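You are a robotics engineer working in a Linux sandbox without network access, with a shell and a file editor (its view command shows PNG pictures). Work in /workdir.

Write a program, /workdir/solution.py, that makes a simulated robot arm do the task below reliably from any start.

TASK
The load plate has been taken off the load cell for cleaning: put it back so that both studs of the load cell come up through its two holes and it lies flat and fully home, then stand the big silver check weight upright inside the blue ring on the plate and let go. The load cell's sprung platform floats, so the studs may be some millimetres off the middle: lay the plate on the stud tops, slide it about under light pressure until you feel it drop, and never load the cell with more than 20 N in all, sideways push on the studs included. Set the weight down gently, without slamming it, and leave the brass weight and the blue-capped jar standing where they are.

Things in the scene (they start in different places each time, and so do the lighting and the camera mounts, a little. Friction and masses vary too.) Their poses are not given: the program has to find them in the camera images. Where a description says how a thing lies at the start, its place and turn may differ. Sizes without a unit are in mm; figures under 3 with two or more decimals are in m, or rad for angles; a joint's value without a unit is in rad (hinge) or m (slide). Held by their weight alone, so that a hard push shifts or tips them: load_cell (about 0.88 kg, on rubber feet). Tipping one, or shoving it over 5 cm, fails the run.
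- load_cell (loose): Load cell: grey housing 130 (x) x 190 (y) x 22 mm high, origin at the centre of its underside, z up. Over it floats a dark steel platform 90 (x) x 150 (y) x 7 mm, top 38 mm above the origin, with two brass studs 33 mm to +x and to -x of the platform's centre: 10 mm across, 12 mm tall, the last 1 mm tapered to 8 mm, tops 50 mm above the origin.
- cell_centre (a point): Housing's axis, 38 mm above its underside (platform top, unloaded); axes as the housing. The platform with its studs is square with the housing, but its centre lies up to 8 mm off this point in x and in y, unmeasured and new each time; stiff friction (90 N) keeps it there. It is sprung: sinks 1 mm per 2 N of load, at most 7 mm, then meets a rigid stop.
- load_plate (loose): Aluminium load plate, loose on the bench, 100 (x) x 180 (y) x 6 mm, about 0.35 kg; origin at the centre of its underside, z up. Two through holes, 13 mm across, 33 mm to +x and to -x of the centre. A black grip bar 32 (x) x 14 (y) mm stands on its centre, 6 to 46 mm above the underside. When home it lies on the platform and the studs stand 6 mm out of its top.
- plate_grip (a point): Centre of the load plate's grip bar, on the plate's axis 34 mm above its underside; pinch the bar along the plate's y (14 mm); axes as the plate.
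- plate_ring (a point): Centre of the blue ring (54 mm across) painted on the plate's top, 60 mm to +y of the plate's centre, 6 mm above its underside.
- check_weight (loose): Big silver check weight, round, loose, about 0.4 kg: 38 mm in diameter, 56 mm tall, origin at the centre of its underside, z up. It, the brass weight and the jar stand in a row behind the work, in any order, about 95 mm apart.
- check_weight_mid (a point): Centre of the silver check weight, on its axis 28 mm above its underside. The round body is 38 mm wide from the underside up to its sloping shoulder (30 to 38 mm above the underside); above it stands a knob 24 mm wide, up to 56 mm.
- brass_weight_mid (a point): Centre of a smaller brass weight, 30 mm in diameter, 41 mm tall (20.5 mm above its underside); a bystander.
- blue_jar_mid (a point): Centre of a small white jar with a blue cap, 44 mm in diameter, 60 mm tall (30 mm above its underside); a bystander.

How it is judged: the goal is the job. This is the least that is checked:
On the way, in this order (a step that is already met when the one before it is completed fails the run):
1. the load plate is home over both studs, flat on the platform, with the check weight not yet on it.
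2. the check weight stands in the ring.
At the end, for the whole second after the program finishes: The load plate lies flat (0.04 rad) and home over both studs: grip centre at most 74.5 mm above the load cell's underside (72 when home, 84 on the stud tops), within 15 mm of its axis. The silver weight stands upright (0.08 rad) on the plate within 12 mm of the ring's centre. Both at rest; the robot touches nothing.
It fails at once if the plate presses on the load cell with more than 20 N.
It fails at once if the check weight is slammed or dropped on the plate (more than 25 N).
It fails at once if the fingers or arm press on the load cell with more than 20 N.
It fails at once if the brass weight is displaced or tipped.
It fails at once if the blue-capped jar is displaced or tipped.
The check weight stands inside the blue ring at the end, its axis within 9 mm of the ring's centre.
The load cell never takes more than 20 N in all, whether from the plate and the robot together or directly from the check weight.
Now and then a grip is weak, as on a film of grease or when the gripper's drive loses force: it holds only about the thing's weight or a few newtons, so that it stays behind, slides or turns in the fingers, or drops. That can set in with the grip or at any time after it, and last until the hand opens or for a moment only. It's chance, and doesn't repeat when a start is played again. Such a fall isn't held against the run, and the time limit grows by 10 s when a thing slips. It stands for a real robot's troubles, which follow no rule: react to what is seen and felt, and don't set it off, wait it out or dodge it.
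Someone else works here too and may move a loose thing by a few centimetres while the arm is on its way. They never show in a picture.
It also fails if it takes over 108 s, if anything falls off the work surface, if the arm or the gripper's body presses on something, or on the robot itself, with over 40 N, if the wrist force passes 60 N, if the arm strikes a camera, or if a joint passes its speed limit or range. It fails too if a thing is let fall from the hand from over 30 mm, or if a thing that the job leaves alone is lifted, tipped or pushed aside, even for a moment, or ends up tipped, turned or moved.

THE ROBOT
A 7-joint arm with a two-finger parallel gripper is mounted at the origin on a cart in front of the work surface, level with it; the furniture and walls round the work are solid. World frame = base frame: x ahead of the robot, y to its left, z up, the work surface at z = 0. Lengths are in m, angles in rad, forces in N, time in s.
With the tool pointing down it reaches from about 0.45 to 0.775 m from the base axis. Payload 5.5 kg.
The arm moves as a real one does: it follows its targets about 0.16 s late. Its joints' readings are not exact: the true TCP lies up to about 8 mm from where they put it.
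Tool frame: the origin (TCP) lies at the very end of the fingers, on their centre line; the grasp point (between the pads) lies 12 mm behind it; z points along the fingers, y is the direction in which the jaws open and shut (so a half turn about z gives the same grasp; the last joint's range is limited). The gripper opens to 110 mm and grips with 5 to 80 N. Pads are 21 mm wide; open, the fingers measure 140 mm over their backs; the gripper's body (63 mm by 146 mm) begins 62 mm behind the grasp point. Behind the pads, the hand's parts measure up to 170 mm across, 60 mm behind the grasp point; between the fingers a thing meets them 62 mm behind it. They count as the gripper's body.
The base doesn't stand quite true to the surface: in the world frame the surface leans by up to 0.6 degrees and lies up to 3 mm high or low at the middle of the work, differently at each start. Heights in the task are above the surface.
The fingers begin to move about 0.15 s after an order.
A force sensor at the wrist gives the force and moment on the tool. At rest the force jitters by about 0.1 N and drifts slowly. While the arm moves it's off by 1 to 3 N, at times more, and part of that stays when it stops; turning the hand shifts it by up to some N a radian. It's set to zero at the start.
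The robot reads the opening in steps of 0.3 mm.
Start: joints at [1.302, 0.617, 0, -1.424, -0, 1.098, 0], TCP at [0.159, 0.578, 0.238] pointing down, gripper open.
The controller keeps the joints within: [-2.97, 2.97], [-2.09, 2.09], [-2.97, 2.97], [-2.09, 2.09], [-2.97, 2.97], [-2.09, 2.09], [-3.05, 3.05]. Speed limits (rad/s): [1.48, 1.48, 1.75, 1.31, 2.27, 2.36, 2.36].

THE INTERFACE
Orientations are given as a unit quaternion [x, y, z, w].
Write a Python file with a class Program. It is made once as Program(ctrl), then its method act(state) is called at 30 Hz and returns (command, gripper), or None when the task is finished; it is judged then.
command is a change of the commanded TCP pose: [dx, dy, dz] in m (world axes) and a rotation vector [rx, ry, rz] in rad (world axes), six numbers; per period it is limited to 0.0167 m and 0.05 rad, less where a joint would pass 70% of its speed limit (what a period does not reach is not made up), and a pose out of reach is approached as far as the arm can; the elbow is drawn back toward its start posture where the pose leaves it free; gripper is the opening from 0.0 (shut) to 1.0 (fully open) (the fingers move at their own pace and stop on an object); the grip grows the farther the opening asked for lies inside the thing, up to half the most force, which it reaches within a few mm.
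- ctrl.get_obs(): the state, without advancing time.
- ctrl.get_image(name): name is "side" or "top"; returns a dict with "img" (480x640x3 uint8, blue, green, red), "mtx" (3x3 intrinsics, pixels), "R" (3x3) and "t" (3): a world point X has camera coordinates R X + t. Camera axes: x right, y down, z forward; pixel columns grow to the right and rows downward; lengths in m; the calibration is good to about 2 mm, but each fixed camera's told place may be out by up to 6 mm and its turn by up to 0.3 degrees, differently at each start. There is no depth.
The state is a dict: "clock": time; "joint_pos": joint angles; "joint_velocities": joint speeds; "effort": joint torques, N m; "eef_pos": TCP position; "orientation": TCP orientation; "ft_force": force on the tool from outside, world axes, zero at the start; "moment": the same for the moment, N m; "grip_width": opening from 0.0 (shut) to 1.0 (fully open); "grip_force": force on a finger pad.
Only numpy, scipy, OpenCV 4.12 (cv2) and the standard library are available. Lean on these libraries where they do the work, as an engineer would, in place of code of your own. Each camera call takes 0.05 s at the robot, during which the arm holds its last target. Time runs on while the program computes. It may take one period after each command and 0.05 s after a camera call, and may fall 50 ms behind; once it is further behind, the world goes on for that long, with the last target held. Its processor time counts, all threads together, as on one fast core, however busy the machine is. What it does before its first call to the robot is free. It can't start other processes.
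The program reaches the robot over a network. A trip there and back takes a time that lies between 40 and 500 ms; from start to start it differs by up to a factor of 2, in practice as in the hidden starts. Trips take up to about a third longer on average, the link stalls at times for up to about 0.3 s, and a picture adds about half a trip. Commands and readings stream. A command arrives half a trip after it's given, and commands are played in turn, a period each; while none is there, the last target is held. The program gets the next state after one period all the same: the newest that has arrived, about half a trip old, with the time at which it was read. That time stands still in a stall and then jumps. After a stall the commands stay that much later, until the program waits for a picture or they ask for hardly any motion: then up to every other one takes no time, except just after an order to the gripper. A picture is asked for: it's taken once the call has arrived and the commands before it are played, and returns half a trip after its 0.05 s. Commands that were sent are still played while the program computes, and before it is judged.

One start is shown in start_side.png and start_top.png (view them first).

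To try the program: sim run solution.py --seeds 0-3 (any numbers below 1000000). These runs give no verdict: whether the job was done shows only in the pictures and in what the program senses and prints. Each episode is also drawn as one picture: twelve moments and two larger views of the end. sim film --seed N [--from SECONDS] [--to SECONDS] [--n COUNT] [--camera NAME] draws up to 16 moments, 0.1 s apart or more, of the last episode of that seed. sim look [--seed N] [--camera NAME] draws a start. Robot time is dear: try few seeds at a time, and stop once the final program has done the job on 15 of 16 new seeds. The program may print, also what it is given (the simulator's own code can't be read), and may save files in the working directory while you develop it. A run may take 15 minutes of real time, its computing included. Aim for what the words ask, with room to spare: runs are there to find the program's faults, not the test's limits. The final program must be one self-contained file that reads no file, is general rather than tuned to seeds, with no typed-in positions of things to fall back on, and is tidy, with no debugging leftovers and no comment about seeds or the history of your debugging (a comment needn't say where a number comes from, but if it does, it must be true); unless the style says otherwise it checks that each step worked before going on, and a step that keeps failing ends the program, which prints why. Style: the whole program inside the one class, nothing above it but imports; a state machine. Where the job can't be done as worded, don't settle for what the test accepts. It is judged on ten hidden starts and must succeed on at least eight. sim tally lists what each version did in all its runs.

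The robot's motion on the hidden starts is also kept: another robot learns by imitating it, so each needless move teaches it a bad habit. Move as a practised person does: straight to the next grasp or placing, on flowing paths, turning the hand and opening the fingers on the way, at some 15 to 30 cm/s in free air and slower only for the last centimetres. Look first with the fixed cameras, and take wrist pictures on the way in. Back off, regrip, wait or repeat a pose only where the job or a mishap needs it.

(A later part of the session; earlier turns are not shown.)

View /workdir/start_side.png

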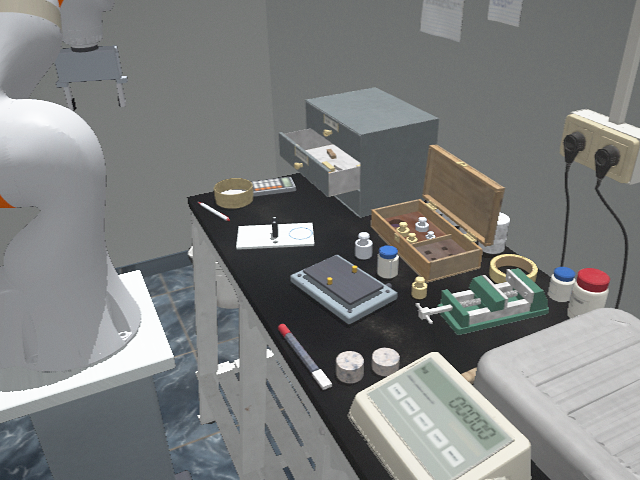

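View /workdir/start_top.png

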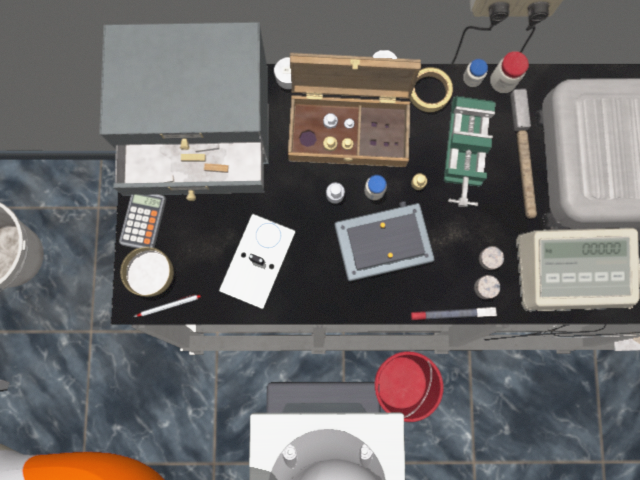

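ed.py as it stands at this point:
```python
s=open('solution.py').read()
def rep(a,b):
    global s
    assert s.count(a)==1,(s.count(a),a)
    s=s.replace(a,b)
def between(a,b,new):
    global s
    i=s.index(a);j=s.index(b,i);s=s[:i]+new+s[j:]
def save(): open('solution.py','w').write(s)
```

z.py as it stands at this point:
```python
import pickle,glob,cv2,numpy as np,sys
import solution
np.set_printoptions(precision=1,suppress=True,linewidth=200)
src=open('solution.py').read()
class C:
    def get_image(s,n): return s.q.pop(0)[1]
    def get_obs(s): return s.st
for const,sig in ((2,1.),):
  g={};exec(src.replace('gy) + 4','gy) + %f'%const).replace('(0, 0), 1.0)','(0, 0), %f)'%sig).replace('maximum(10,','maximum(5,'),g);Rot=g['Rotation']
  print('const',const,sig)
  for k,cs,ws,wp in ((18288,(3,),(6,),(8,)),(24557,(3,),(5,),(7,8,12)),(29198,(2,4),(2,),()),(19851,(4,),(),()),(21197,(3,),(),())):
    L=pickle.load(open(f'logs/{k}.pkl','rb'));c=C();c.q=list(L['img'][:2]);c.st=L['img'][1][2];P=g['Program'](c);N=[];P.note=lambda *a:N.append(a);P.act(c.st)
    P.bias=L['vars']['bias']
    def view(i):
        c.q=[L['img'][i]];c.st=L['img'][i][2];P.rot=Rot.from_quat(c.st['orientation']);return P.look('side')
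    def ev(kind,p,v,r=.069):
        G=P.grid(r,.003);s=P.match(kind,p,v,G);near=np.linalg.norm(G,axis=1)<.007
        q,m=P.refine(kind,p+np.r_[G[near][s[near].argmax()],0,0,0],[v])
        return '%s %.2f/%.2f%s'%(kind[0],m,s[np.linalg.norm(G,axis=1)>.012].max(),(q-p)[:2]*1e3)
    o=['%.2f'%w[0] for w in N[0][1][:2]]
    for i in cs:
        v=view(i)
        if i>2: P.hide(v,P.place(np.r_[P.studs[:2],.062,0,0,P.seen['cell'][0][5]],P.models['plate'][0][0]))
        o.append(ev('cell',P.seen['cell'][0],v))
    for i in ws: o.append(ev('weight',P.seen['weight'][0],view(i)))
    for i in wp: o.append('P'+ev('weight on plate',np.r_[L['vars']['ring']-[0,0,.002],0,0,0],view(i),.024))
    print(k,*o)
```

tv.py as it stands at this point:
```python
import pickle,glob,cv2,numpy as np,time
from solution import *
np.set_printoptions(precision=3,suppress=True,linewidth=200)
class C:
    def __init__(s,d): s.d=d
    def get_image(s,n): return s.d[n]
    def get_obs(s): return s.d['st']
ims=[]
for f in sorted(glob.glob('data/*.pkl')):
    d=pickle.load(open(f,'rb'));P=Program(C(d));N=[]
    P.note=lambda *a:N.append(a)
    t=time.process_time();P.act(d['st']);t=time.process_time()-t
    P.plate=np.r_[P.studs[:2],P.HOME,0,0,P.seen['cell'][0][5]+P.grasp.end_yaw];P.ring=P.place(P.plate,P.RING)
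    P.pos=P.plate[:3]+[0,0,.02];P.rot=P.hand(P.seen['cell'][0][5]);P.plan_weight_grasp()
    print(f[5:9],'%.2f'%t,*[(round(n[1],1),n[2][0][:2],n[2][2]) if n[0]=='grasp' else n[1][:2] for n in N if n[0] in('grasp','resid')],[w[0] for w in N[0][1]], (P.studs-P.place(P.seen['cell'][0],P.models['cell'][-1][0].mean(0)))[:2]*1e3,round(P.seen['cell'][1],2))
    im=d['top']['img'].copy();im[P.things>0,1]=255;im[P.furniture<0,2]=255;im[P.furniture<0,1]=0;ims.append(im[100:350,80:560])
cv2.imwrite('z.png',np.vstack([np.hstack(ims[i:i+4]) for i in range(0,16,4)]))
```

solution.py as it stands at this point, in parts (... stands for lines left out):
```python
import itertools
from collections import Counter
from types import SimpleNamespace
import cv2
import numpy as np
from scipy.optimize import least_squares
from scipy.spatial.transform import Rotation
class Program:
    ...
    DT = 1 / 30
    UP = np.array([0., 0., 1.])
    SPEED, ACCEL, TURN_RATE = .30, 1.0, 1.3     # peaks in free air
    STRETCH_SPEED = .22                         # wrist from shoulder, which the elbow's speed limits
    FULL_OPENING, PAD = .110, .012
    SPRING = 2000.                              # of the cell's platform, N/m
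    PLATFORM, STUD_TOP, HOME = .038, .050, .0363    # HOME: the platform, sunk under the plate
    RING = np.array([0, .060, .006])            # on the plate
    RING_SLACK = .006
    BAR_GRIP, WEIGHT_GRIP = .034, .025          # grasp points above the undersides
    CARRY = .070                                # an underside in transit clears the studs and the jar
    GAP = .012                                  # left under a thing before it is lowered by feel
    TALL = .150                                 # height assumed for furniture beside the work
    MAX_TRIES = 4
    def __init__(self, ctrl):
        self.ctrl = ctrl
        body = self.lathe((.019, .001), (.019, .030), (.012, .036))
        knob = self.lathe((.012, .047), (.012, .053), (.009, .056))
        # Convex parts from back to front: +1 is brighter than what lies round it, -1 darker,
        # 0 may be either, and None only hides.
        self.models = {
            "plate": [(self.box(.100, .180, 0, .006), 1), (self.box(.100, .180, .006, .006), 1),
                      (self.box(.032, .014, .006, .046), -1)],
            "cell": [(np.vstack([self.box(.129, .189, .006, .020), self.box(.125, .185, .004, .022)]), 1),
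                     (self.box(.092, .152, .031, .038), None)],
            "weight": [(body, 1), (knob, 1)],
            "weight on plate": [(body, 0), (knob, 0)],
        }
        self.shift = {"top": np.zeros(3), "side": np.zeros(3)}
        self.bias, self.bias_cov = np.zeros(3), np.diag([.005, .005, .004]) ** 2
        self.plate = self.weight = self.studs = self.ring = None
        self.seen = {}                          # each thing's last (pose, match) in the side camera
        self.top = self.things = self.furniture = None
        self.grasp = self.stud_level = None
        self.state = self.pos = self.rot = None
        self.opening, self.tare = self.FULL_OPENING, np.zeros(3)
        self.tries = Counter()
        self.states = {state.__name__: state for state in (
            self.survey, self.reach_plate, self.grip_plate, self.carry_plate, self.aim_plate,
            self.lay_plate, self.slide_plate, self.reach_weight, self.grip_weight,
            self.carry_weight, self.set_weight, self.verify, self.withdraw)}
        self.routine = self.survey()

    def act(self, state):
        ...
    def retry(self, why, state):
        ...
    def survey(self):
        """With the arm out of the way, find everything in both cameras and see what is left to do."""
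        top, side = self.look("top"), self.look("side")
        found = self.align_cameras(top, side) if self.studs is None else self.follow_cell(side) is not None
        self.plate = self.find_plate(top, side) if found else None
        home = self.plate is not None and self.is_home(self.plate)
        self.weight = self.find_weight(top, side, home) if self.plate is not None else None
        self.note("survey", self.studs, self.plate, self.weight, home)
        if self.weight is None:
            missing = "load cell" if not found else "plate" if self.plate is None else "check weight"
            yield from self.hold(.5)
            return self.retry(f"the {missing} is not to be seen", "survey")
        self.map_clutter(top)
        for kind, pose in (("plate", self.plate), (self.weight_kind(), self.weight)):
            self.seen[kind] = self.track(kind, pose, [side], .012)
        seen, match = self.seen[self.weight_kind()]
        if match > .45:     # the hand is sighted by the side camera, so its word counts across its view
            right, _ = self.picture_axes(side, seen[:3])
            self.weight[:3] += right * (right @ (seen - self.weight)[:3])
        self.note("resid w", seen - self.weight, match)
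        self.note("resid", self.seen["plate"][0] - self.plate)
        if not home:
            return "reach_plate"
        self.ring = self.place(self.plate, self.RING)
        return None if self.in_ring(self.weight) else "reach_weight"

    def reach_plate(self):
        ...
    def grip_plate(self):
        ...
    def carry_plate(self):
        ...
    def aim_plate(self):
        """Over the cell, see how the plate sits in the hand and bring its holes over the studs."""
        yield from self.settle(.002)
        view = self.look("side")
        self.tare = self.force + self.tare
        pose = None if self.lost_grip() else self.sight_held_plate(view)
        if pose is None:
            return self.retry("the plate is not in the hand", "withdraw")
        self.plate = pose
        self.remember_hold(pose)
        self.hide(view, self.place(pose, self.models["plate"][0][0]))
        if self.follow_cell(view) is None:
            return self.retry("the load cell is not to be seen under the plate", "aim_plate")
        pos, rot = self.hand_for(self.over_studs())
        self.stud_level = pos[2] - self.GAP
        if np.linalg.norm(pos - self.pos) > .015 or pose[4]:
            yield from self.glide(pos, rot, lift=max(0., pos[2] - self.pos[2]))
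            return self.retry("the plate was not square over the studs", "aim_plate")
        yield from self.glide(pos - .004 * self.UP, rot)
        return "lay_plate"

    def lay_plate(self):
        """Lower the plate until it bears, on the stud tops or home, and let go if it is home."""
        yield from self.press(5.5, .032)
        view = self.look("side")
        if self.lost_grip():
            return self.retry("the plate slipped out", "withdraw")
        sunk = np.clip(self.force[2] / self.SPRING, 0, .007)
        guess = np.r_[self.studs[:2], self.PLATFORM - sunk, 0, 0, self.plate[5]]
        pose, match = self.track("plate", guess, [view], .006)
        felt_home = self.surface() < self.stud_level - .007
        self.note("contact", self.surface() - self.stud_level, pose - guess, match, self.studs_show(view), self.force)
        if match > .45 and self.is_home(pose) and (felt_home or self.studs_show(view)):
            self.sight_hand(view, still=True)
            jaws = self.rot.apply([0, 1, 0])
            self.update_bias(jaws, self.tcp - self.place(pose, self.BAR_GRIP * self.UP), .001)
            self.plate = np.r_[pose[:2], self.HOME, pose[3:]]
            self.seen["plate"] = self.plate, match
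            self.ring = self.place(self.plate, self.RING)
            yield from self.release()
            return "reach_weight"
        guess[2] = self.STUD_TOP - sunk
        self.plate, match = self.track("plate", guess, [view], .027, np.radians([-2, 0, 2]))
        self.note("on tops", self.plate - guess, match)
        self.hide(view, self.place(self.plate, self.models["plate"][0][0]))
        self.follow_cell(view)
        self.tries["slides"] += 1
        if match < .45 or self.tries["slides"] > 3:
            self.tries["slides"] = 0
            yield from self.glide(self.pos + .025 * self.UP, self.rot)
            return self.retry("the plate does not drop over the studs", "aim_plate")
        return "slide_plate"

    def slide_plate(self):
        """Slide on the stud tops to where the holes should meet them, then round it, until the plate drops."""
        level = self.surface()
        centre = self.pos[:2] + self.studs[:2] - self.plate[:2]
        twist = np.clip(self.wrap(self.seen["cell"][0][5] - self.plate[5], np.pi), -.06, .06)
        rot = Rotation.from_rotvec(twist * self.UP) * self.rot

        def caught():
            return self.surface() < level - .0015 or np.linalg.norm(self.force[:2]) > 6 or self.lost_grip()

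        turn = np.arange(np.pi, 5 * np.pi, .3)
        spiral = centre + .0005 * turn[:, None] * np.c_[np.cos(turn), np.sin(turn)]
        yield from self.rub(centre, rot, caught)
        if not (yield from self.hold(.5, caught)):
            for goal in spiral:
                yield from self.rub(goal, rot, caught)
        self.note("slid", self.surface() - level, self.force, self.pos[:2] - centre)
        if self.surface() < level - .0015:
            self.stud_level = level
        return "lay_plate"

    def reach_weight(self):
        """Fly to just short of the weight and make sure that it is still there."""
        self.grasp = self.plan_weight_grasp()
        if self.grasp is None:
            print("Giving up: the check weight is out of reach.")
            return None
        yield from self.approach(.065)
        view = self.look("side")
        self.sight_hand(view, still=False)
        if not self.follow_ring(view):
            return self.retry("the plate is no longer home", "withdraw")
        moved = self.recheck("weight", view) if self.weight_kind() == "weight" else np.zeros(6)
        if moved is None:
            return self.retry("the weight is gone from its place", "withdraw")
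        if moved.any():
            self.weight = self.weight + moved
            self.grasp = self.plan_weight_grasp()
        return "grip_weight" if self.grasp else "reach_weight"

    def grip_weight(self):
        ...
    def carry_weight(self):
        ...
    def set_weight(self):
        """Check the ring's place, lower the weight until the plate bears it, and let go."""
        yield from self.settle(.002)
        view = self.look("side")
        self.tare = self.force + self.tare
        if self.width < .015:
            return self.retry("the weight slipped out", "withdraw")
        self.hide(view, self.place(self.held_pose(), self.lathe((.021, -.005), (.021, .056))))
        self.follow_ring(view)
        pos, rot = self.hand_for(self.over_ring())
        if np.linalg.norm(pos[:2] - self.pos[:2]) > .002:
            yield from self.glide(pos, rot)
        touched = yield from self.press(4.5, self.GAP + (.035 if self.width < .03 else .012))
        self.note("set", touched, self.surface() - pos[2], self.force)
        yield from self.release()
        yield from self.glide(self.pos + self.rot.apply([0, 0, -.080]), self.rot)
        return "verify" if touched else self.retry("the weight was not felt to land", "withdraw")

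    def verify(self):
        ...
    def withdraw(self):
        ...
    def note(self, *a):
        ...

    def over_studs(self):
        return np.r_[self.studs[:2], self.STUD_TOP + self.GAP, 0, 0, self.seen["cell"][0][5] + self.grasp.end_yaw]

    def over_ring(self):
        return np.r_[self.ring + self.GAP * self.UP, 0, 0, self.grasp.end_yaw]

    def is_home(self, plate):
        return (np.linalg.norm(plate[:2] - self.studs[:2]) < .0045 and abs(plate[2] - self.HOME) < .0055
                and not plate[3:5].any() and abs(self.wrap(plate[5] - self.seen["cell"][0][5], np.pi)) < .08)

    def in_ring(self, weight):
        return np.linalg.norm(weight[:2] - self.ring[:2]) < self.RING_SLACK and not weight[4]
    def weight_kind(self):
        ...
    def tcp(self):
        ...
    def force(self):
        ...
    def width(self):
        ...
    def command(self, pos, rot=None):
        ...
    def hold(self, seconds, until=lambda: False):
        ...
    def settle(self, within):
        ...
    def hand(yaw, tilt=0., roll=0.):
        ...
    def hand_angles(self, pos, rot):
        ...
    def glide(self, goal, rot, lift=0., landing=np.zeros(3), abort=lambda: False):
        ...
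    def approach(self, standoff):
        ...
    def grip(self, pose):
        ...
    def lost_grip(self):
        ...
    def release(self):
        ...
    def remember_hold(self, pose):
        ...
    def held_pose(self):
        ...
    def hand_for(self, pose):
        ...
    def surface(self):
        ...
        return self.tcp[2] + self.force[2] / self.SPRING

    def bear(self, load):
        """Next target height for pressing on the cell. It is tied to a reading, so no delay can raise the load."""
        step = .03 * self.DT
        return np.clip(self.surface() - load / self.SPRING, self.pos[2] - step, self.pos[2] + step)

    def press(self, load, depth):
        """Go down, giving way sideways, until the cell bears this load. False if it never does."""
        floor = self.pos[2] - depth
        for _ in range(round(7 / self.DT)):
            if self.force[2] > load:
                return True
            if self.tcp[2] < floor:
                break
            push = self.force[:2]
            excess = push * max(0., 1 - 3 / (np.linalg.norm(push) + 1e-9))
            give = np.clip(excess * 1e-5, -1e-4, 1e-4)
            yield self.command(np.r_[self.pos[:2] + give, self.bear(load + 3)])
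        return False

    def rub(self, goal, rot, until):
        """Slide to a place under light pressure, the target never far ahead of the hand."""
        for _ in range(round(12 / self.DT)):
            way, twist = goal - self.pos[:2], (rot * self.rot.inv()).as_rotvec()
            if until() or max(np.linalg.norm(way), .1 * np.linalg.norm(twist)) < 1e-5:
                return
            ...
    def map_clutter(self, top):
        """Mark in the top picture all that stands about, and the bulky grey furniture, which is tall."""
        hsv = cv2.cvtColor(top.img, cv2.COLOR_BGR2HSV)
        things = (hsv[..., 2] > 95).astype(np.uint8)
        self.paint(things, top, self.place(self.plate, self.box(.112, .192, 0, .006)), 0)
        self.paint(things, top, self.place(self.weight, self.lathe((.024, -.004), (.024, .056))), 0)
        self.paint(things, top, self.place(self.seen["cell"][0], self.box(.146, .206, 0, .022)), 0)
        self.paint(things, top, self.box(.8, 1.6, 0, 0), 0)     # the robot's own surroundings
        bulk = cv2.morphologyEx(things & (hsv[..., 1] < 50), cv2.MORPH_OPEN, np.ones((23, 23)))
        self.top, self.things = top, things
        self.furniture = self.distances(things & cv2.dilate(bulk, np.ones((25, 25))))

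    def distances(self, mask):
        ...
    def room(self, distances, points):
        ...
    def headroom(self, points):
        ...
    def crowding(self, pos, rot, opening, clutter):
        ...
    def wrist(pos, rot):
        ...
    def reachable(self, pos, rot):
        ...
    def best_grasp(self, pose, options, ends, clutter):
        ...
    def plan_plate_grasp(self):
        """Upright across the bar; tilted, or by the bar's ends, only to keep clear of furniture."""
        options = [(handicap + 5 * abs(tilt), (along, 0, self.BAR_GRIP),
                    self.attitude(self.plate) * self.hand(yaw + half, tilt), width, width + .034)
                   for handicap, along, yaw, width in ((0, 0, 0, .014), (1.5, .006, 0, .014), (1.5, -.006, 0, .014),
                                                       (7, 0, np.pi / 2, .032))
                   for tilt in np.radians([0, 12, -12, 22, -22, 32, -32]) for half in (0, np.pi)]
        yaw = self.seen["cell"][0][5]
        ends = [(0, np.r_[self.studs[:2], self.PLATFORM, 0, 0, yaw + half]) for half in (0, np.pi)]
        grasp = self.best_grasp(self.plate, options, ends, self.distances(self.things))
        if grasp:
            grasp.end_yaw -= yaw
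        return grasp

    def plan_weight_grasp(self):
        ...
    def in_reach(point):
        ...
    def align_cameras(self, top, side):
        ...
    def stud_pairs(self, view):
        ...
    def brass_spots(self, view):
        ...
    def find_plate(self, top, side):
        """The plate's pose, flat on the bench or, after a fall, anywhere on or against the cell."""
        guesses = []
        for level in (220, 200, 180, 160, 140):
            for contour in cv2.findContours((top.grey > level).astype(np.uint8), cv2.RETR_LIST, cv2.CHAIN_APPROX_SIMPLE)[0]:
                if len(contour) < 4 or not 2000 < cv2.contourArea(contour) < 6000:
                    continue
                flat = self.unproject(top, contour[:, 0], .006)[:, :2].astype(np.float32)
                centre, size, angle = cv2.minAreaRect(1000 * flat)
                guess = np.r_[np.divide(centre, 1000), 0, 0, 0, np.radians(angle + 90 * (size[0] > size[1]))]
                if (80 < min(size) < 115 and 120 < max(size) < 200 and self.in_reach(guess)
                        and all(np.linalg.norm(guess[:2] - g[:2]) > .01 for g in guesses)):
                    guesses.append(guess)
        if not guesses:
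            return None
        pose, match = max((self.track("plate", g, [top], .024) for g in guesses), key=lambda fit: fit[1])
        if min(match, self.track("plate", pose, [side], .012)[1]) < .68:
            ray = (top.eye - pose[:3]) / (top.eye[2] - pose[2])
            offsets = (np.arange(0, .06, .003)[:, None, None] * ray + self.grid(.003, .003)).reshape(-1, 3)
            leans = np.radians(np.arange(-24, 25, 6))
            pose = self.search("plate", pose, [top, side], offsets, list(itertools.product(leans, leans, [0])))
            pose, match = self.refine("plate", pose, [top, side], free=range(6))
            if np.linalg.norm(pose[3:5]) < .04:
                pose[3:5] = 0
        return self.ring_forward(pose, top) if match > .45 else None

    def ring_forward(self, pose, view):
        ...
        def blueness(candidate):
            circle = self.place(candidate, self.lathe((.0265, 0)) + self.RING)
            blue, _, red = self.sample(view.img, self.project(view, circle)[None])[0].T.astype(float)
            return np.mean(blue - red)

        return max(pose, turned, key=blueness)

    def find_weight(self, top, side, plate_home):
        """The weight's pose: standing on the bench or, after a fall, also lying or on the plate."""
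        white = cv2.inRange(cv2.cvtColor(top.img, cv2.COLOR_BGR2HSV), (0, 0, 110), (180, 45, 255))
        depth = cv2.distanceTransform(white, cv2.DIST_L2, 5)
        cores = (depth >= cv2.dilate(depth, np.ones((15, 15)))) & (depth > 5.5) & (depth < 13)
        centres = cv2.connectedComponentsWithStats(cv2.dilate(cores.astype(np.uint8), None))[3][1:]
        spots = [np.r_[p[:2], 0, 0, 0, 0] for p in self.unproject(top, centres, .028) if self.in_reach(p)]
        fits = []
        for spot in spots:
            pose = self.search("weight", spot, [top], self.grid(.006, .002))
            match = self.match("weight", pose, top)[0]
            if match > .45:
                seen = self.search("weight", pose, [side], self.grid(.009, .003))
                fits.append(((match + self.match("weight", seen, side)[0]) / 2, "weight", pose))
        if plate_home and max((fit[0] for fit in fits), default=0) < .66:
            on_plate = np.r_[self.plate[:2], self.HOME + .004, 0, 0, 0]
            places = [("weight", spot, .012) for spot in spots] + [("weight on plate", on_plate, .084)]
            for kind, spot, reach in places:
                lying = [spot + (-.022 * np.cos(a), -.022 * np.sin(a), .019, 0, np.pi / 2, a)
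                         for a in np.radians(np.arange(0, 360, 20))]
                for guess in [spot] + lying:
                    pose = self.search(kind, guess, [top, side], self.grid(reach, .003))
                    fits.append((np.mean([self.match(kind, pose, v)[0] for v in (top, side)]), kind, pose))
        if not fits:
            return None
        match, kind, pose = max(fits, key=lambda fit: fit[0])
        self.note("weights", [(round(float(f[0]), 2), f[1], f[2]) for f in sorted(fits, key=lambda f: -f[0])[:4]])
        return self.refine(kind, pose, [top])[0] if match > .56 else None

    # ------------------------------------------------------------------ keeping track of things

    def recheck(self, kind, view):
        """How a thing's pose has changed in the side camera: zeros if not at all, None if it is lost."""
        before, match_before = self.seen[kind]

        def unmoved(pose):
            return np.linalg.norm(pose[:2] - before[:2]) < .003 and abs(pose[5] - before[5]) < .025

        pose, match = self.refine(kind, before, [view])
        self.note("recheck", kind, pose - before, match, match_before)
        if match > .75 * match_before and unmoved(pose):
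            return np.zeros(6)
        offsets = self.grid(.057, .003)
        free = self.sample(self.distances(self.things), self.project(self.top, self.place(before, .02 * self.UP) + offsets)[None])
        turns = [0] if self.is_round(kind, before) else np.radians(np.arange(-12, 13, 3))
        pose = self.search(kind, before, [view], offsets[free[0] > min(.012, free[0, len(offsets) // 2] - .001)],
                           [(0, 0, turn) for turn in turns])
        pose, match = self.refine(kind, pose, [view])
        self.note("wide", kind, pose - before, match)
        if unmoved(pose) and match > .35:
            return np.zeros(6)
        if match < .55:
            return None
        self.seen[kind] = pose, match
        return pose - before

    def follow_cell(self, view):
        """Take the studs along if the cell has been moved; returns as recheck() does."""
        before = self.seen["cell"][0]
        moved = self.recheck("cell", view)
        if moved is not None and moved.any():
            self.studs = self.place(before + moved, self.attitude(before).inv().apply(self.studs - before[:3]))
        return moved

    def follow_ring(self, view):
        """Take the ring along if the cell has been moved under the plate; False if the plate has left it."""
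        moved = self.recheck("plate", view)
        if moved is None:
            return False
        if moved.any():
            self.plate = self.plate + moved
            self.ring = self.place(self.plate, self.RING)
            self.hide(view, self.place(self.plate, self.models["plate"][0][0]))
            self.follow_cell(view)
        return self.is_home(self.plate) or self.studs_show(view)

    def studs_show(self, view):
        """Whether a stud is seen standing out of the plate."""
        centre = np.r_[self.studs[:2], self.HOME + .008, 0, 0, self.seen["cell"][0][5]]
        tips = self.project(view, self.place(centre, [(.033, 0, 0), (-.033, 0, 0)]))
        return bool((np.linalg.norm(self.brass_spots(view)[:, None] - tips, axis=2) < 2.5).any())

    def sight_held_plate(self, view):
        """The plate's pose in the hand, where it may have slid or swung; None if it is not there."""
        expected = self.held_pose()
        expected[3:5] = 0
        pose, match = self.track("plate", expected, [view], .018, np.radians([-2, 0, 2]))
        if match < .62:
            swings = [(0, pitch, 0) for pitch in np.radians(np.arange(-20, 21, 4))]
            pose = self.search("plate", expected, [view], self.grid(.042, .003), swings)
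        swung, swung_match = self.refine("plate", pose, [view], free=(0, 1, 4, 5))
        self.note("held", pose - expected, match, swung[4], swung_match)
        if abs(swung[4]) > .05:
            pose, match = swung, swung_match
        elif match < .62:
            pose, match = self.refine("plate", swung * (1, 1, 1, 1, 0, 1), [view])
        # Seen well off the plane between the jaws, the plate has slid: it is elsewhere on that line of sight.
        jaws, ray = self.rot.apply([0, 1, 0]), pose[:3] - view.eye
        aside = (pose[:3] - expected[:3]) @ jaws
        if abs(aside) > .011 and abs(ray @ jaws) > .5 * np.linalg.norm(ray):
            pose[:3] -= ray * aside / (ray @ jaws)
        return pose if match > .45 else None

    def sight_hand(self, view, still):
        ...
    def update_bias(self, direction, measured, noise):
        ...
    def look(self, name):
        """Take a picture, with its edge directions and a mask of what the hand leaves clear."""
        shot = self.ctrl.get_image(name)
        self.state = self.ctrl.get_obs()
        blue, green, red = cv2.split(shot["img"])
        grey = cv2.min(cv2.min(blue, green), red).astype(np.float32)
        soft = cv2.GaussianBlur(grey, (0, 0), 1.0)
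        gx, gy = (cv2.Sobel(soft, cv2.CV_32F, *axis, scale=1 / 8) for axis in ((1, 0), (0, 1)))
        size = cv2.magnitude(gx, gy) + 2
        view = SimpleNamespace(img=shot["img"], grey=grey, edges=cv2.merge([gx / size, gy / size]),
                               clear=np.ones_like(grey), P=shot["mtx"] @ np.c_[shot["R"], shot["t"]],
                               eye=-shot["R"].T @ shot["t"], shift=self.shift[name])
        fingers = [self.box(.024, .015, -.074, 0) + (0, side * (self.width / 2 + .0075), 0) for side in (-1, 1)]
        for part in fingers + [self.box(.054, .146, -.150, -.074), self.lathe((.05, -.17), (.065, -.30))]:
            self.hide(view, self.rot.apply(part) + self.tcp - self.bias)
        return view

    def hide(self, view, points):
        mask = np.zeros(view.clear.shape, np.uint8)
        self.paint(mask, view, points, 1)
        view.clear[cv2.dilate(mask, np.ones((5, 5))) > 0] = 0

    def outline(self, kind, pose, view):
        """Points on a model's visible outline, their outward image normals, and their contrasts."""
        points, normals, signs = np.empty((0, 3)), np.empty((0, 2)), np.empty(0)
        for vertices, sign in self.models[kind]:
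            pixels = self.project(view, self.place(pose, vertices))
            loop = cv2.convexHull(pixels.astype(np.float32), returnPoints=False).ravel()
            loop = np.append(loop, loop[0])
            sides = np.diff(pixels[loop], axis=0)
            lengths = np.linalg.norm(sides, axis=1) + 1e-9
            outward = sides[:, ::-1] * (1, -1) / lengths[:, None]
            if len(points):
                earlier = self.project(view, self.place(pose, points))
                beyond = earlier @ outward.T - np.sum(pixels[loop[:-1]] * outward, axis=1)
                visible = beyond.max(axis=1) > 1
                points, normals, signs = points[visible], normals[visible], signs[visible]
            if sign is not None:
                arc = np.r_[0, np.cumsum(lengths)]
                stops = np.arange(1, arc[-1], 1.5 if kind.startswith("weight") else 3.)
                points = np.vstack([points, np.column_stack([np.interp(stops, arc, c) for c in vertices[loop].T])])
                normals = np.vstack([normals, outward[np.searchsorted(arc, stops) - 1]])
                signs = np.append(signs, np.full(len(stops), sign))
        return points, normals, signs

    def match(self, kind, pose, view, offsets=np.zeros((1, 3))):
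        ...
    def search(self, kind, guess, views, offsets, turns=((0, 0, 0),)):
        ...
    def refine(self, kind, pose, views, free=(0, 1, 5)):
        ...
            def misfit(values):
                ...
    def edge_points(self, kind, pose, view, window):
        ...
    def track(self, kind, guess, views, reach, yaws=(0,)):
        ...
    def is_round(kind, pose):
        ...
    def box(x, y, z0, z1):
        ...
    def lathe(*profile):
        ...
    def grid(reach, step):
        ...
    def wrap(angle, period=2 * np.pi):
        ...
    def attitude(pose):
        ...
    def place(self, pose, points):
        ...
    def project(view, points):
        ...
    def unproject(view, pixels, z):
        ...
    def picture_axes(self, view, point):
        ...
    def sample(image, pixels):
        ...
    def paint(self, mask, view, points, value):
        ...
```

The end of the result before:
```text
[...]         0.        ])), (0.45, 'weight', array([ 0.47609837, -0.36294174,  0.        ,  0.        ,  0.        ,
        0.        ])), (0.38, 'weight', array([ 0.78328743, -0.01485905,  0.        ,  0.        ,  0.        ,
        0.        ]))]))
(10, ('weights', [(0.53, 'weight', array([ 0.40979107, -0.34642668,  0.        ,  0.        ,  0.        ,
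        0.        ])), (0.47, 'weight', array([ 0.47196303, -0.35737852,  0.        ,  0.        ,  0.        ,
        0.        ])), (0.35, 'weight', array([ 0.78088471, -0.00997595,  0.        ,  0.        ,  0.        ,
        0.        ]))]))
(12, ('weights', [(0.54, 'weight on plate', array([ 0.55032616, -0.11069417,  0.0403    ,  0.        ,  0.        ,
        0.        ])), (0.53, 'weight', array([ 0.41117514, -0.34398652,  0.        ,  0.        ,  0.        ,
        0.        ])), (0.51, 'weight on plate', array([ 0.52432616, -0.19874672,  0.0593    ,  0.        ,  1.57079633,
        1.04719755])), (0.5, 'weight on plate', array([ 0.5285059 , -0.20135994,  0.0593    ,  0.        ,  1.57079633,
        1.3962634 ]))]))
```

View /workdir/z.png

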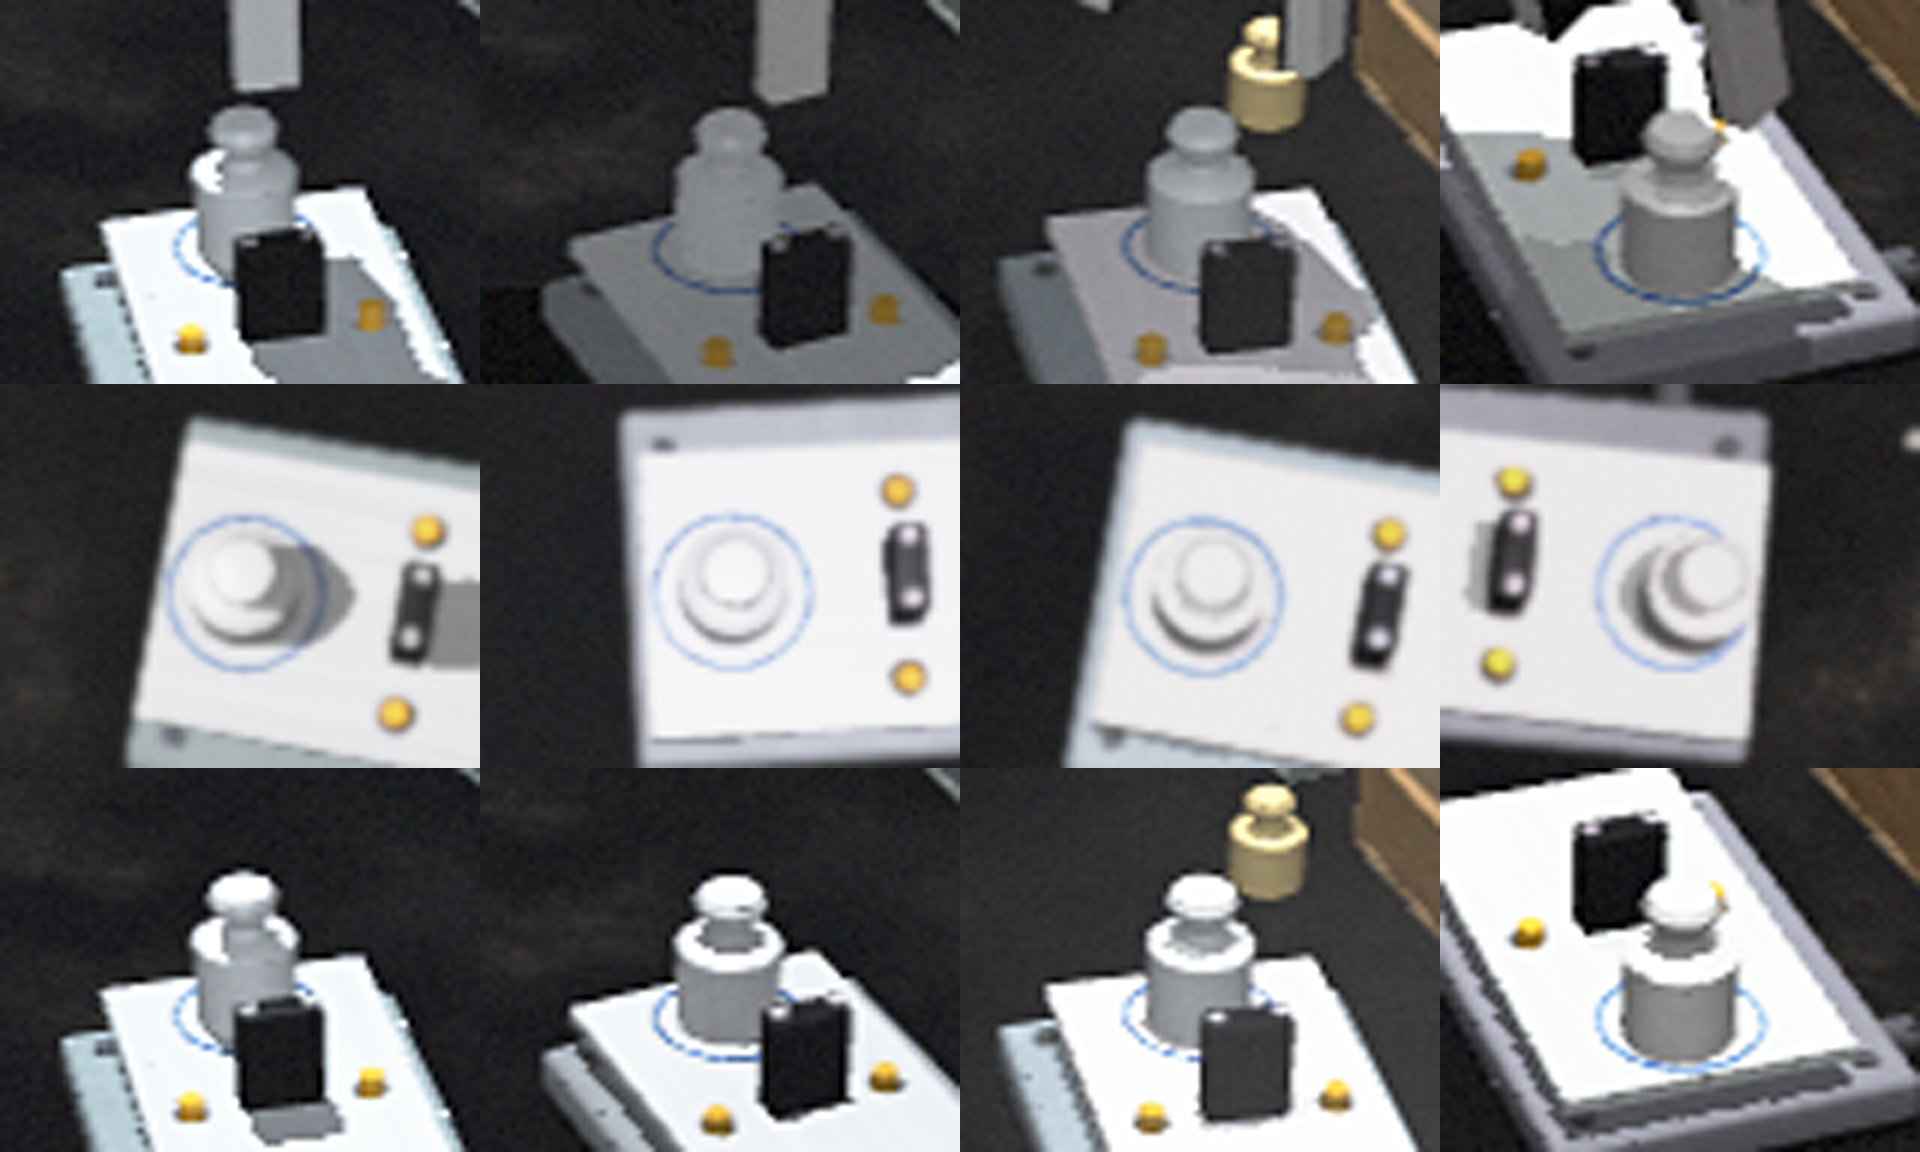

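```bash
cd /workdir; python3 - <<'E'
from ed import *
between('''        if match > .45 and self.is_home(pose) and''','''        guess[2] = self.STUD_TOP - sunk''','''        if match > .45 and self.is_home(pose) and (depth > .007 or showing):
            self.sight_hand(view, still=True)
            self.plate = self.home_pose(pose)
            middle = (pose + self.plate) / 2
            self.update_bias(self.rot.apply([0, 1, 0]), self.tcp - np.r_[middle[:2], self.HOME + self.BAR_GRIP], .001)
            yield from self.release()
            return "reach_weight"
        self.tries["presses"] += 1
        if self.tries["presses"] > 3:
            return "lift_plate"
        if self.force[2] < 4 or (depth > .003 and showing):
            return "lay_plate"      # on its way down the studs already
''')
rep('''        felt_home = self.surface() < self.stud_level - .007
''','''        depth, showing = self.stud_level - self.surface(), self.studs_show(view)
''')
between('''        self.tries["slides"] += 1''','''    def slide_plate''','''        return "slide_plate" if match > .45 else "lift_plate"

    def lift_plate(self):
        yield from self.glide(np.r_[self.pos[:2], max(self.stud_level, self.surface()) + self.GAP], self.rot)
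        return self.retry("the plate does not drop over the studs", "aim_plate")

''')
rep("self.lay_plate, self.slide_plate, self.reach_weight","self.lay_plate, self.slide_plate, self.lift_plate, self.reach_weight")
rep('''        yield from self.glide(pos - .004 * self.UP, rot)
''','''        yield from self.glide(pos - .004 * self.UP, rot)
        self.tries["presses"] = 0
''')
rep('''        if not home:
            return "reach_plate"
        self.ring = self.place(self.plate, self.RING)
''','''        if not home:
            return "reach_plate"
        self.plate = self.home_pose(self.plate)
''')
rep("self.plate = self.weight = self.studs = self.ring = None","self.plate = self.weight = self.studs = None")
rep('''    def is_home(self''','''    @property
    def ring(self):
        return self.place(self.plate, self.RING)

    def home_pose(self, plate):
        """The plate's pose on the studs, with the ring at the same end as in this pose."""
        yaw = plate[5] + self.wrap(self.seen["cell"][0][5] - plate[5], np.pi)
        return np.r_[self.studs[:2], self.HOME, 0, 0, yaw]

    def is_home(self''')
between('    def follow_ring(','    def studs_show','''    def follow_home(self, view):
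        """Take the homed plate along if the cell has been moved; False if the plate has left the studs."""
        under = self.masked(view, self.place(self.plate, self.models["plate"][0][0]))
        self.follow_cell(under)
        self.plate = self.home_pose(self.plate)
        return self.studs_show(view) or self.refine("plate", self.plate, [view])[1] > .5

''')
s_=None
rep("if not self.follow_ring(view):","if not self.follow_home(view):")
rep('''        self.hide(view, self.place(self.held_pose(), self.lathe((.021, -.005), (.021, .056))))
        self.follow_ring(view)
''','''        self.follow_home(self.masked(view, self.place(self.held_pose(), self.lathe((.021, -.005), (.021, .056)))))
''')
rep('''        self.hide(view, self.place(pose, self.models["plate"][0][0]))
        if self.follow_cell(view) is None:''','''        if self.follow_cell(self.past_plate(view)) is None:''')
rep('''        self.hide(view, self.place(self.plate, self.models["plate"][0][0]))
        self.follow_cell(view)
''','''        self.follow_cell(self.past_plate(view))
''')
rep('''        under = self.masked(view, self.place(self.plate, self.models["plate"][0][0]))
        self.follow_cell(under)
''','''        self.follow_cell(self.past_plate(view))
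''')
between('''        for part in fingers + [self.box(.054''','    def outline(','''        parts = fingers + [self.box(.054, .146, -.150, -.074), self.lathe((.05, -.17), (.065, -.30))]
        return self.masked(view, *(self.rot.apply(part) + self.tcp - self.bias for part in parts))

    def masked(self, view, *solids):
        """The view, less what these convex solids cover."""
        mask = np.zeros(view.clear.shape, np.uint8)
        for corners in solids:
            self.paint(mask, view, corners, 1)
        return SimpleNamespace(**{**vars(view), "clear": view.clear * (cv2.dilate(mask, np.ones((5, 5))) == 0)})

    def past_plate(self, view):
        return self.masked(view, self.place(self.plate, self.models["plate"][0][0]))

    def past_plate_edges(self, view):
        """The view, less the edges that the homed plate and the cell themselves bring to it."""
        dots = [self.place(pose, self.outline(kind, pose, view)[0])
                for kind, pose in (("plate", self.plate), ("cell", self.seen["cell"][0]))]
        dots.append(self.place(self.plate, self.lathe((.0265, 0)) + self.RING))
        edges = view.edges.copy()
        for pixel in np.round(self.project(view, np.vstack(dots))).astype(int):
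            cv2.circle(edges, pixel, 2, (0, 0), -1)
        return SimpleNamespace(**{**vars(view), "edges": edges})

''')
between('    def press(','    def rub(','''    def press(self, load, depth):
        """Go down, giving way sideways, until the cell bears this load. False if it never does."""
        floor, borne = self.pos[2] - depth, 0
        for _ in range(round(7 / self.DT)):
            push = self.force[:2]
            excess = push * max(0., 1 - 2.5 / (np.linalg.norm(push) + 1e-9))
            borne = borne + 1 if self.force[2] > load else 0
            if borne >= (20 if excess.any() else 2):
                return True
            if self.tcp[2] < floor:
                break
            yield self.command(np.r_[self.pos[:2] + np.clip(excess * 1.5e-5, -1e-4, 1e-4), self.bear(load + 3)])
        return False

''')
rep('''            places = [("weight", spot, .012) for spot in spots] + [("weight on plate", on_plate, .084)]
            for kind, spot, reach in places:''','''            places = [("weight", spot, .012) for spot in spots] + [("weight on plate", on_plate, .084)]
            top, side = self.past_plate_edges(top), self.past_plate_edges(side)
            for kind, spot, reach in places:''')
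save()
E
cat > z.py <<'E'
import pickle,glob,cv2,numpy as np,sys,time
from solution import *
np.set_printoptions(precision=3,suppress=True,linewidth=200)
class C:
    def get_image(s,n): return s.q.pop(0)[1]
    def get_obs(s): return s.st
for k in sys.argv[1:]:
    L=pickle.load(open(f'logs/{k}.pkl','rb'));c=C();c.q=list(L['img'][:2]);c.st=L['img'][1][2];P=Program(c);P.act(c.st)
    c.q=list(L['img'][-2:]);c.st=L['img'][-1][2];P.rot=Rotation.from_quat(c.st['orientation']);P.note=lambda *a:print('  ',*[[(f[0],f[1][-5:],np.r_[f[2][:3],f[2][4]]) for f in x] if isinstance(x,list) else x for x in a])
    r=P.refine
    def rr(kind,*a,**k):
        o=r(kind,*a,**k)
        if kind=='plate':print('     ref',o)
        return o
    P.refine=rr
    print(k);t=time.time()
    try: next(P.survey())
    except StopIteration as e: print('->',e.value,(P.weight[:3]-P.ring)*1e3)
    print(time.time()-t)
E
python3 z.py 29198 19851 21197 20605
```

```text
29198
   recheck cell [-0.     0.     0.     0.     0.    -0.001] 0.809102764612279 0.7465704504185855
     ref (array([ 0.498, -0.032,  0.   ,  0.   ,  0.   ,  2.919]), np.float64(0.7138688521732702))
     ref (array([ 0.49 , -0.537,  0.   ,  0.   ,  0.   ,  3.162]), np.float64(0.4264105390806787))
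     ref (array([ 0.501, -0.031,  0.   ,  0.   ,  0.   ,  2.941]), np.float64(0.30127012169368084))
     ref (array([ 0.494, -0.029,  0.034, -0.015,  0.013,  2.933]), np.float64(0.7694099628747532))
   weights [(0.53, 'eight', array([ 0.418, -0.344,  0.   ,  0.   ])), (0.5, 'eight', array([ 0.421, -0.325,  0.019,  1.571])), (0.49, 'eight', array([ 0.425, -0.328,  0.019,  1.571])), (0.45, 'eight', array([ 0.48 , -0.353,  0.   ,  0.   ]))]
   survey [ 0.494 -0.028  0.044] [ 0.494 -0.029  0.034 -0.    -0.    -0.208] None True
4.57758092880249
19851
   recheck cell [-0. -0.  0.  0.  0. -0.] 0.8228946036449287 0.8381993225512371
     ref (array([ 0.514, -0.094,  0.   ,  0.   ,  0.   ,  0.024]), np.float64(0.6479759414588387))
     ref (array([ 0.509, -0.084,  0.   ,  0.   ,  0.   ,  0.028]), np.float64(0.46482430891054793))
     ref (array([ 0.507, -0.089,  0.037, -0.016, -0.063,  0.034]), np.float64(0.741660098967629))
   weights [(0.51, 'eight', array([ 0.414, -0.353,  0.   ,  0.   ])), (0.45, 'eight', array([ 0.476, -0.363,  0.   ,  0.   ])), (0.38, 'eight', array([ 0.783, -0.015,  0.   ,  0.   ]))]
   survey [ 0.507 -0.088  0.044] [ 0.507 -0.089  0.037 -0.016 -0.063  0.034] None False
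1.1690101623535156
21197
   recheck cell [-0.001  0.     0.     0.     0.     0.004] 0.7444922614381652 0.7631512274639477
     ref (array([ 0.541, -0.122,  0.   ,  0.   ,  0.   ,  2.926]), np.float64(0.6792855447983465))
     ref (array([ 0.554, -0.106,  0.   ,  0.   ,  0.   ,  2.99 ]), np.float64(0.38874264896749167))
     ref (array([ 0.537, -0.116,  0.036,  0.01 ,  0.058,  2.931]), np.float64(0.7565076004104135))
   weights [(0.53, 'eight', array([ 0.41 , -0.346,  0.   ,  0.   ])), (0.47, 'eight', array([ 0.472, -0.357,  0.   ,  0.   ])), (0.35, 'eight', array([ 0.781, -0.01 ,  0.   ,  0.   ]))]
   survey [ 0.537 -0.116  0.044] [ 0.537 -0.116  0.036 -0.01  -0.058 -0.211] None False
1.3964455127716064
20605
   recheck cell [-0.    -0.     0.     0.     0.     0.001] 0.817104572781526 0.8149226916911699
     ref (array([ 0.554, -0.12 ,  0.   ,  0.   ,  0.   ,  3.006]), np.float64(0.8130919891152216))
     ref (array([ 0.565, -0.115,  0.   ,  0.   ,  0.   ,  3.032]), np.float64(0.4284235022999404))
     ref (array([ 0.547, -0.117,  0.035, -0.018,  0.007,  3.017]), np.float64(0.8236964564238225))
   weights [(0.53, 'eight', array([ 0.411, -0.344,  0.   ,  0.   ])), (0.48, 'eight', array([ 0.413, -0.327,  0.019,  1.571])), (0.47, 'eight', array([ 0.417, -0.33 ,  0.019,  1.571])), (0.44, 'eight', array([ 0.473, -0.355,  0.   ,  0.   ]))]
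   survey [ 0.549 -0.116  0.044] [ 0.547 -0.117  0.035  0.     0.     3.017] None True
4.9541826248168945
```

```bash
cd /workdir; python3 - <<'E'
from ed import *
between('    def past_plate_edges(','    def outline(','')
between('    def find_weight(','    # ------------------------------------------------------------------ keeping','''    def find_weight(self, top, side, plate_home):
        """The weight's pose: standing on the bench or, after a fall, also lying there or standing on the plate."""
        white = cv2.inRange(cv2.cvtColor(top.img, cv2.COLOR_BGR2HSV), (0, 0, 110), (180, 45, 255))
        depth = cv2.distanceTransform(white, cv2.DIST_L2, 5)
        cores = (depth >= cv2.dilate(depth, np.ones((15, 15)))) & (depth > 5.5) & (depth < 13)
        centres = cv2.connectedComponentsWithStats(cv2.dilate(cores.astype(np.uint8), None))[3][1:]
        spots = [np.r_[p[:2], 0, 0, 0, 0] for p in self.unproject(top, centres, .025)
                 if self.in_reach(p) and (self.things is None or self.room(self.clutter, p[None]) > 0)]
        guesses = [("weight", spot, self.grid(.006, .002)) for spot in spots]
        if plate_home:
            guesses += [("weight", spot + (-.02 * np.cos(a), -.02 * np.sin(a), .019, 0, np.pi / 2, a), self.grid(.012, .003))
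                        for spot in spots for a in np.radians(np.arange(0, 360, 20))]
            offsets = self.grid(.084, .002)
            guesses.append(("weight on plate", np.r_[self.plate[:2], self.HOME + .004, 0, 0, 0],
                            self.attitude(self.plate).apply(offsets[np.abs(offsets[:, 0]) < .045])))
        best, best_match = None, .47 if plate_home else .6
        for kind, guess, offsets in guesses:
            pose = self.search(kind, guess, [top] if kind == "weight" else [top, side], offsets)
            match = self.match(kind, pose, top)[0]
            if match > .35:
                match = (match + self.match(kind, pose, side, self.grid(.009, .003)).max()) / 2
                self.note("weights", kind, pose, match)
                if match > best_match:
                    best, best_match = self.refine(kind, pose, [top] if kind == "weight" else [top, side])[0], match
        return best

''')
rep('''        self.map_clutter(top)
''','''        if self.things is None:
            self.map_clutter(top)
''')
rep("self.top = self.things = self.furniture = None","self.top = self.things = self.clutter = self.furniture = None")
rep("self.top, self.things = top, things\n","self.top, self.things = top, things\n        self.clutter = self.distances(things)\n")
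rep("options, ends, self.distances(self.things))","options, ends, self.clutter)")
rep("self.sample(self.distances(self.things), ","self.sample(self.clutter, ")
rep('''        guesses = []
        for level''','''        if self.studs_show(side):
            pose, match = self.refine("plate", self.home_pose(self.seen["cell"][0]), [top, side])
            if match > .6 and self.is_home(pose):
                return self.ring_forward(pose, top)
        guesses = []
        for level''')
rep('''            if np.linalg.norm(pose[3:5]) < .04:
                pose[3:5] = 0
''','''            level, level_match = self.refine("plate", pose * (1, 1, 1, 0, 0, 1), [top, side], free=(0, 1, 2, 5))
            if level_match > match - .04:
                pose = level
''')
rep("if abs(swung[4]) > .05:","if abs(swung[4]) > .05 and swung_match > match + .04:")
rep('''        if match < .62:
            swings = [(0, pitch, 0) for pitch in np.radians(np.arange(-20, 21, 4))]
            pose = self.search("plate", expected, [view], self.grid(.042, .003), swings)
        swung, swung_match = self.refine("plate", pose, [view], free=(0, 1, 4, 5))
''','''        swung = pose
        if match < .62:
            swings = [(0, pitch, 0) for pitch in np.radians(np.arange(-20, 21, 4))]
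            swung = self.search("plate", expected, [view], self.grid(.042, .003), swings)
            pose, match = max((pose, match), self.track("plate", swung * (1, 1, 1, 1, 0, 1), [view], .006),
                              key=lambda fit: fit[1])
        swung, swung_match = self.refine("plate", swung, [view], free=(0, 1, 4, 5))
''')
rep('''        elif match < .62:
            pose, match = self.refine("plate", swung * (1, 1, 1, 1, 0, 1), [view])
''','')
save()
E
sed -i 's/^    P.refine=rr//' z.py; python3 z.py 29198 19851 21197 20605; sed -i 's/\[w\[0\] for w in N\[0\]\[1\]\]/[round(n[3],2) for n in N if n[0]=="weights"]/' tv.py; python3 tv.py | sed 's/np.float..//g;s/array//g'
```

```text
29198
   recheck cell [-0.     0.     0.     0.     0.    -0.001] 0.809102764612279 0.7465704504185855
   weights weight [0.557 0.039 0.    0.    0.    0.   ] 0.3162959337634584
   weights weight [0.51  0.037 0.    0.    0.    0.   ] 0.2688314215122053
   weights weight [0.468 0.056 0.    0.    0.    0.   ] 0.39270689713304
   weights weight [0.56  0.03  0.019 0.    1.571 2.793] 0.30842897872740815
   weights weight [0.573 0.037 0.019 0.    1.571 3.142] 0.28937530816127516
   weights weight [0.56  0.053 0.019 0.    1.571 4.538] 0.3945812705521883
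   weights weight [ 0.525 -0.028  0.019  0.     1.571  1.047] 0.3716835941726617
   weights weight [0.545 0.001 0.019 0.    1.571 4.189] 0.36182512699328184
   weights weight [0.539 0.003 0.019 0.    1.571 4.538] 0.40529767752233503
   weights weight [0.498 0.042 0.019 0.    1.571 0.   ] 0.18292063279381154
   weights weight [0.496 0.033 0.019 0.    1.571 0.349] 0.17609230489580135
   weights weight [0.533 0.039 0.019 0.    1.571 2.793] 0.20831996709556047
   weights weight [0.445 0.056 0.019 0.    1.571 0.   ] 0.3669677393636007
   weights weight [0.475 0.07  0.019 0.    1.571 4.189] 0.3288214938895164
   weights weight [0.466 0.069 0.019 0.    1.571 4.538] 0.3317477176649788
   weights weight [ 0.487 -0.004  0.019  0.     1.571  2.793] 0.3771161931706285
   weights weight [0.488 0.003 0.019 0.    1.571 3.142] 0.3650120326625233
   weights weight on plate [ 0.492 -0.037  0.04   0.     0.     0.   ] 0.5713396537199456
   survey [ 0.494 -0.028  0.044] [ 0.493 -0.029  0.036  0.     0.    -0.212] [ 0.493 -0.037  0.04   0.     0.     0.   ] True
   resid w [0.005 0.012 0.    0.    0.    0.   ] 0.5589445317469729
   resid [-0.    -0.002  0.     0.     0.     0.002]
-> reach_weight [-18.308 -65.566  -2.   ]
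0.6223642826080322
19851
   recheck cell [-0. -0.  0.  0.  0. -0.] 0.8228946036449287 0.8381993225512371
   weights weight [ 0.556 -0.005  0.     0.     0.     0.   ] 0.25882950873765614
   weights weight [ 0.523 -0.015  0.019  0.     1.571  0.349] 0.2128118170810409
   weights weight [ 0.574 -0.008  0.019  0.     1.571  3.142] 0.310042908895645
   weights weight [ 0.572 -0.005  0.019  0.     1.571  3.491] 0.28014306125879174
   weights weight [0.557 0.011 0.019 0.    1.571 4.538] 0.31659704485676365
   weights weight [0.553 0.005 0.019 0.    1.571 4.887] 0.36813996885550315
   weights weight [ 0.443 -0.02   0.019  0.     1.571  0.349] 0.32965638806869546
   weights weight [0.466 0.004 0.019 0.    1.571 4.538] 0.38576680648288064
   weights weight [0.459 0.007 0.019 0.    1.571 4.887] 0.3460122598783029
   weights weight on plate [ 0.509 -0.084  0.04   0.     0.     0.   ] 0.5488159114386563
   survey [ 0.507 -0.088  0.044] [ 0.507 -0.09   0.036  0.     0.     0.035] [ 0.509 -0.082  0.04   0.     0.     0.   ] True
   resid w [0. 0. 0. 0. 0. 0.] 0.6023137853059923
   resid [ 0.002 -0.     0.     0.     0.     0.013]
-> reach_weight [  3.03  -53.024  -2.   ]
0.625441312789917
21197
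   recheck cell [-0.001  0.     0.     0.     0.     0.004] 0.7444922614381652 0.7631512274639477
   weights weight [ 0.601 -0.045  0.     0.     0.     0.   ] 0.28343754875563326
   weights weight [ 0.61  -0.054  0.019  0.     1.571  2.793] 0.28142115493284625
   weights weight [ 0.604 -0.028  0.019  0.     1.571  4.538] 0.4044729963167887
   weights weight [ 0.533 -0.095  0.019  0.     1.571  2.793] 0.39492619744170165
   weights weight [ 0.534 -0.085  0.019  0.     1.571  3.142] 0.36519418588267016
   weights weight on plate [ 0.55  -0.054  0.04   0.     0.     0.   ] 0.569674380323653
   survey [ 0.537 -0.116  0.044] [ 0.537 -0.117  0.036  0.     0.    -0.211] [ 0.55  -0.056  0.04   0.     0.     0.   ] True
   resid w [-0.001 -0.002  0.     0.     0.     0.   ] 0.6294910532895135
   resid [-0.    -0.002  0.     0.     0.     0.001]
-> None [-0.349  1.247 -2.   ]
0.6511421203613281
20605
   recheck cell [-0.    -0.     0.     0.     0.     0.001] 0.817104572781526 0.8149226916911699
   weights weight [ 0.549 -0.191  0.     0.     0.     0.   ] 0.27073486367958044
   weights weight [ 0.499 -0.187  0.     0.     0.     0.   ] 0.41000143076910134
   weights weight [ 0.531 -0.19   0.019  0.     1.571  0.   ] 0.28927282144359473
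   weights weight [ 0.552 -0.207  0.019  0.     1.571  1.745] 0.21820401093135108
   weights weight [ 0.565 -0.19   0.019  0.     1.571  3.142] 0.30844971168654417
   weights weight [ 0.532 -0.186  0.019  0.     1.571  5.934] 0.2578808494160855
   weights weight [ 0.482 -0.187  0.019  0.     1.571  0.   ] 0.4147069178993757
   weights weight [ 0.499 -0.204  0.019  0.     1.571  1.396] 0.40834962784101037
   weights weight [ 0.503 -0.204  0.019  0.     1.571  1.745] 0.36526600524480796
   weights weight [ 0.519 -0.184  0.019  0.     1.571  3.142] 0.29947686208129337
   weights weight [ 0.503 -0.168  0.019  0.     1.571  4.538] 0.3502394813398877
   weights weight [ 0.484 -0.181  0.019  0.     1.571  5.934] 0.3571983707334555
   weights weight on plate [ 0.549 -0.113  0.04   0.     0.     0.   ] 0.5424780457211889
   survey [ 0.549 -0.116  0.044] [ 0.547 -0.116  0.036 -0.    -0.     3.012] [ 0.551 -0.114  0.04   0.     0.     0.   ] True
   resid w [-0.001 -0.002  0.     0.     0.     0.   ] 0.559794140462692
   resid [-0.    -0.001  0.     0.     0.    -0.002]
-> reach_weight [ 9.969 62.031 -2.   ]
0.6329286098480225
Traceback (most recent call last):
  File "/workdir/tv.py", line 13, in <module>
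    P.plate=np.r_[P.studs[:2],P.HOME,0,0,P.seen['cell'][0][5]+P.grasp.end_yaw];P.ring=P.place(P.plate,P.RING)
                                                                               ^^^^^^
AttributeError: property 'ring' of 'Program' object has no setter
```

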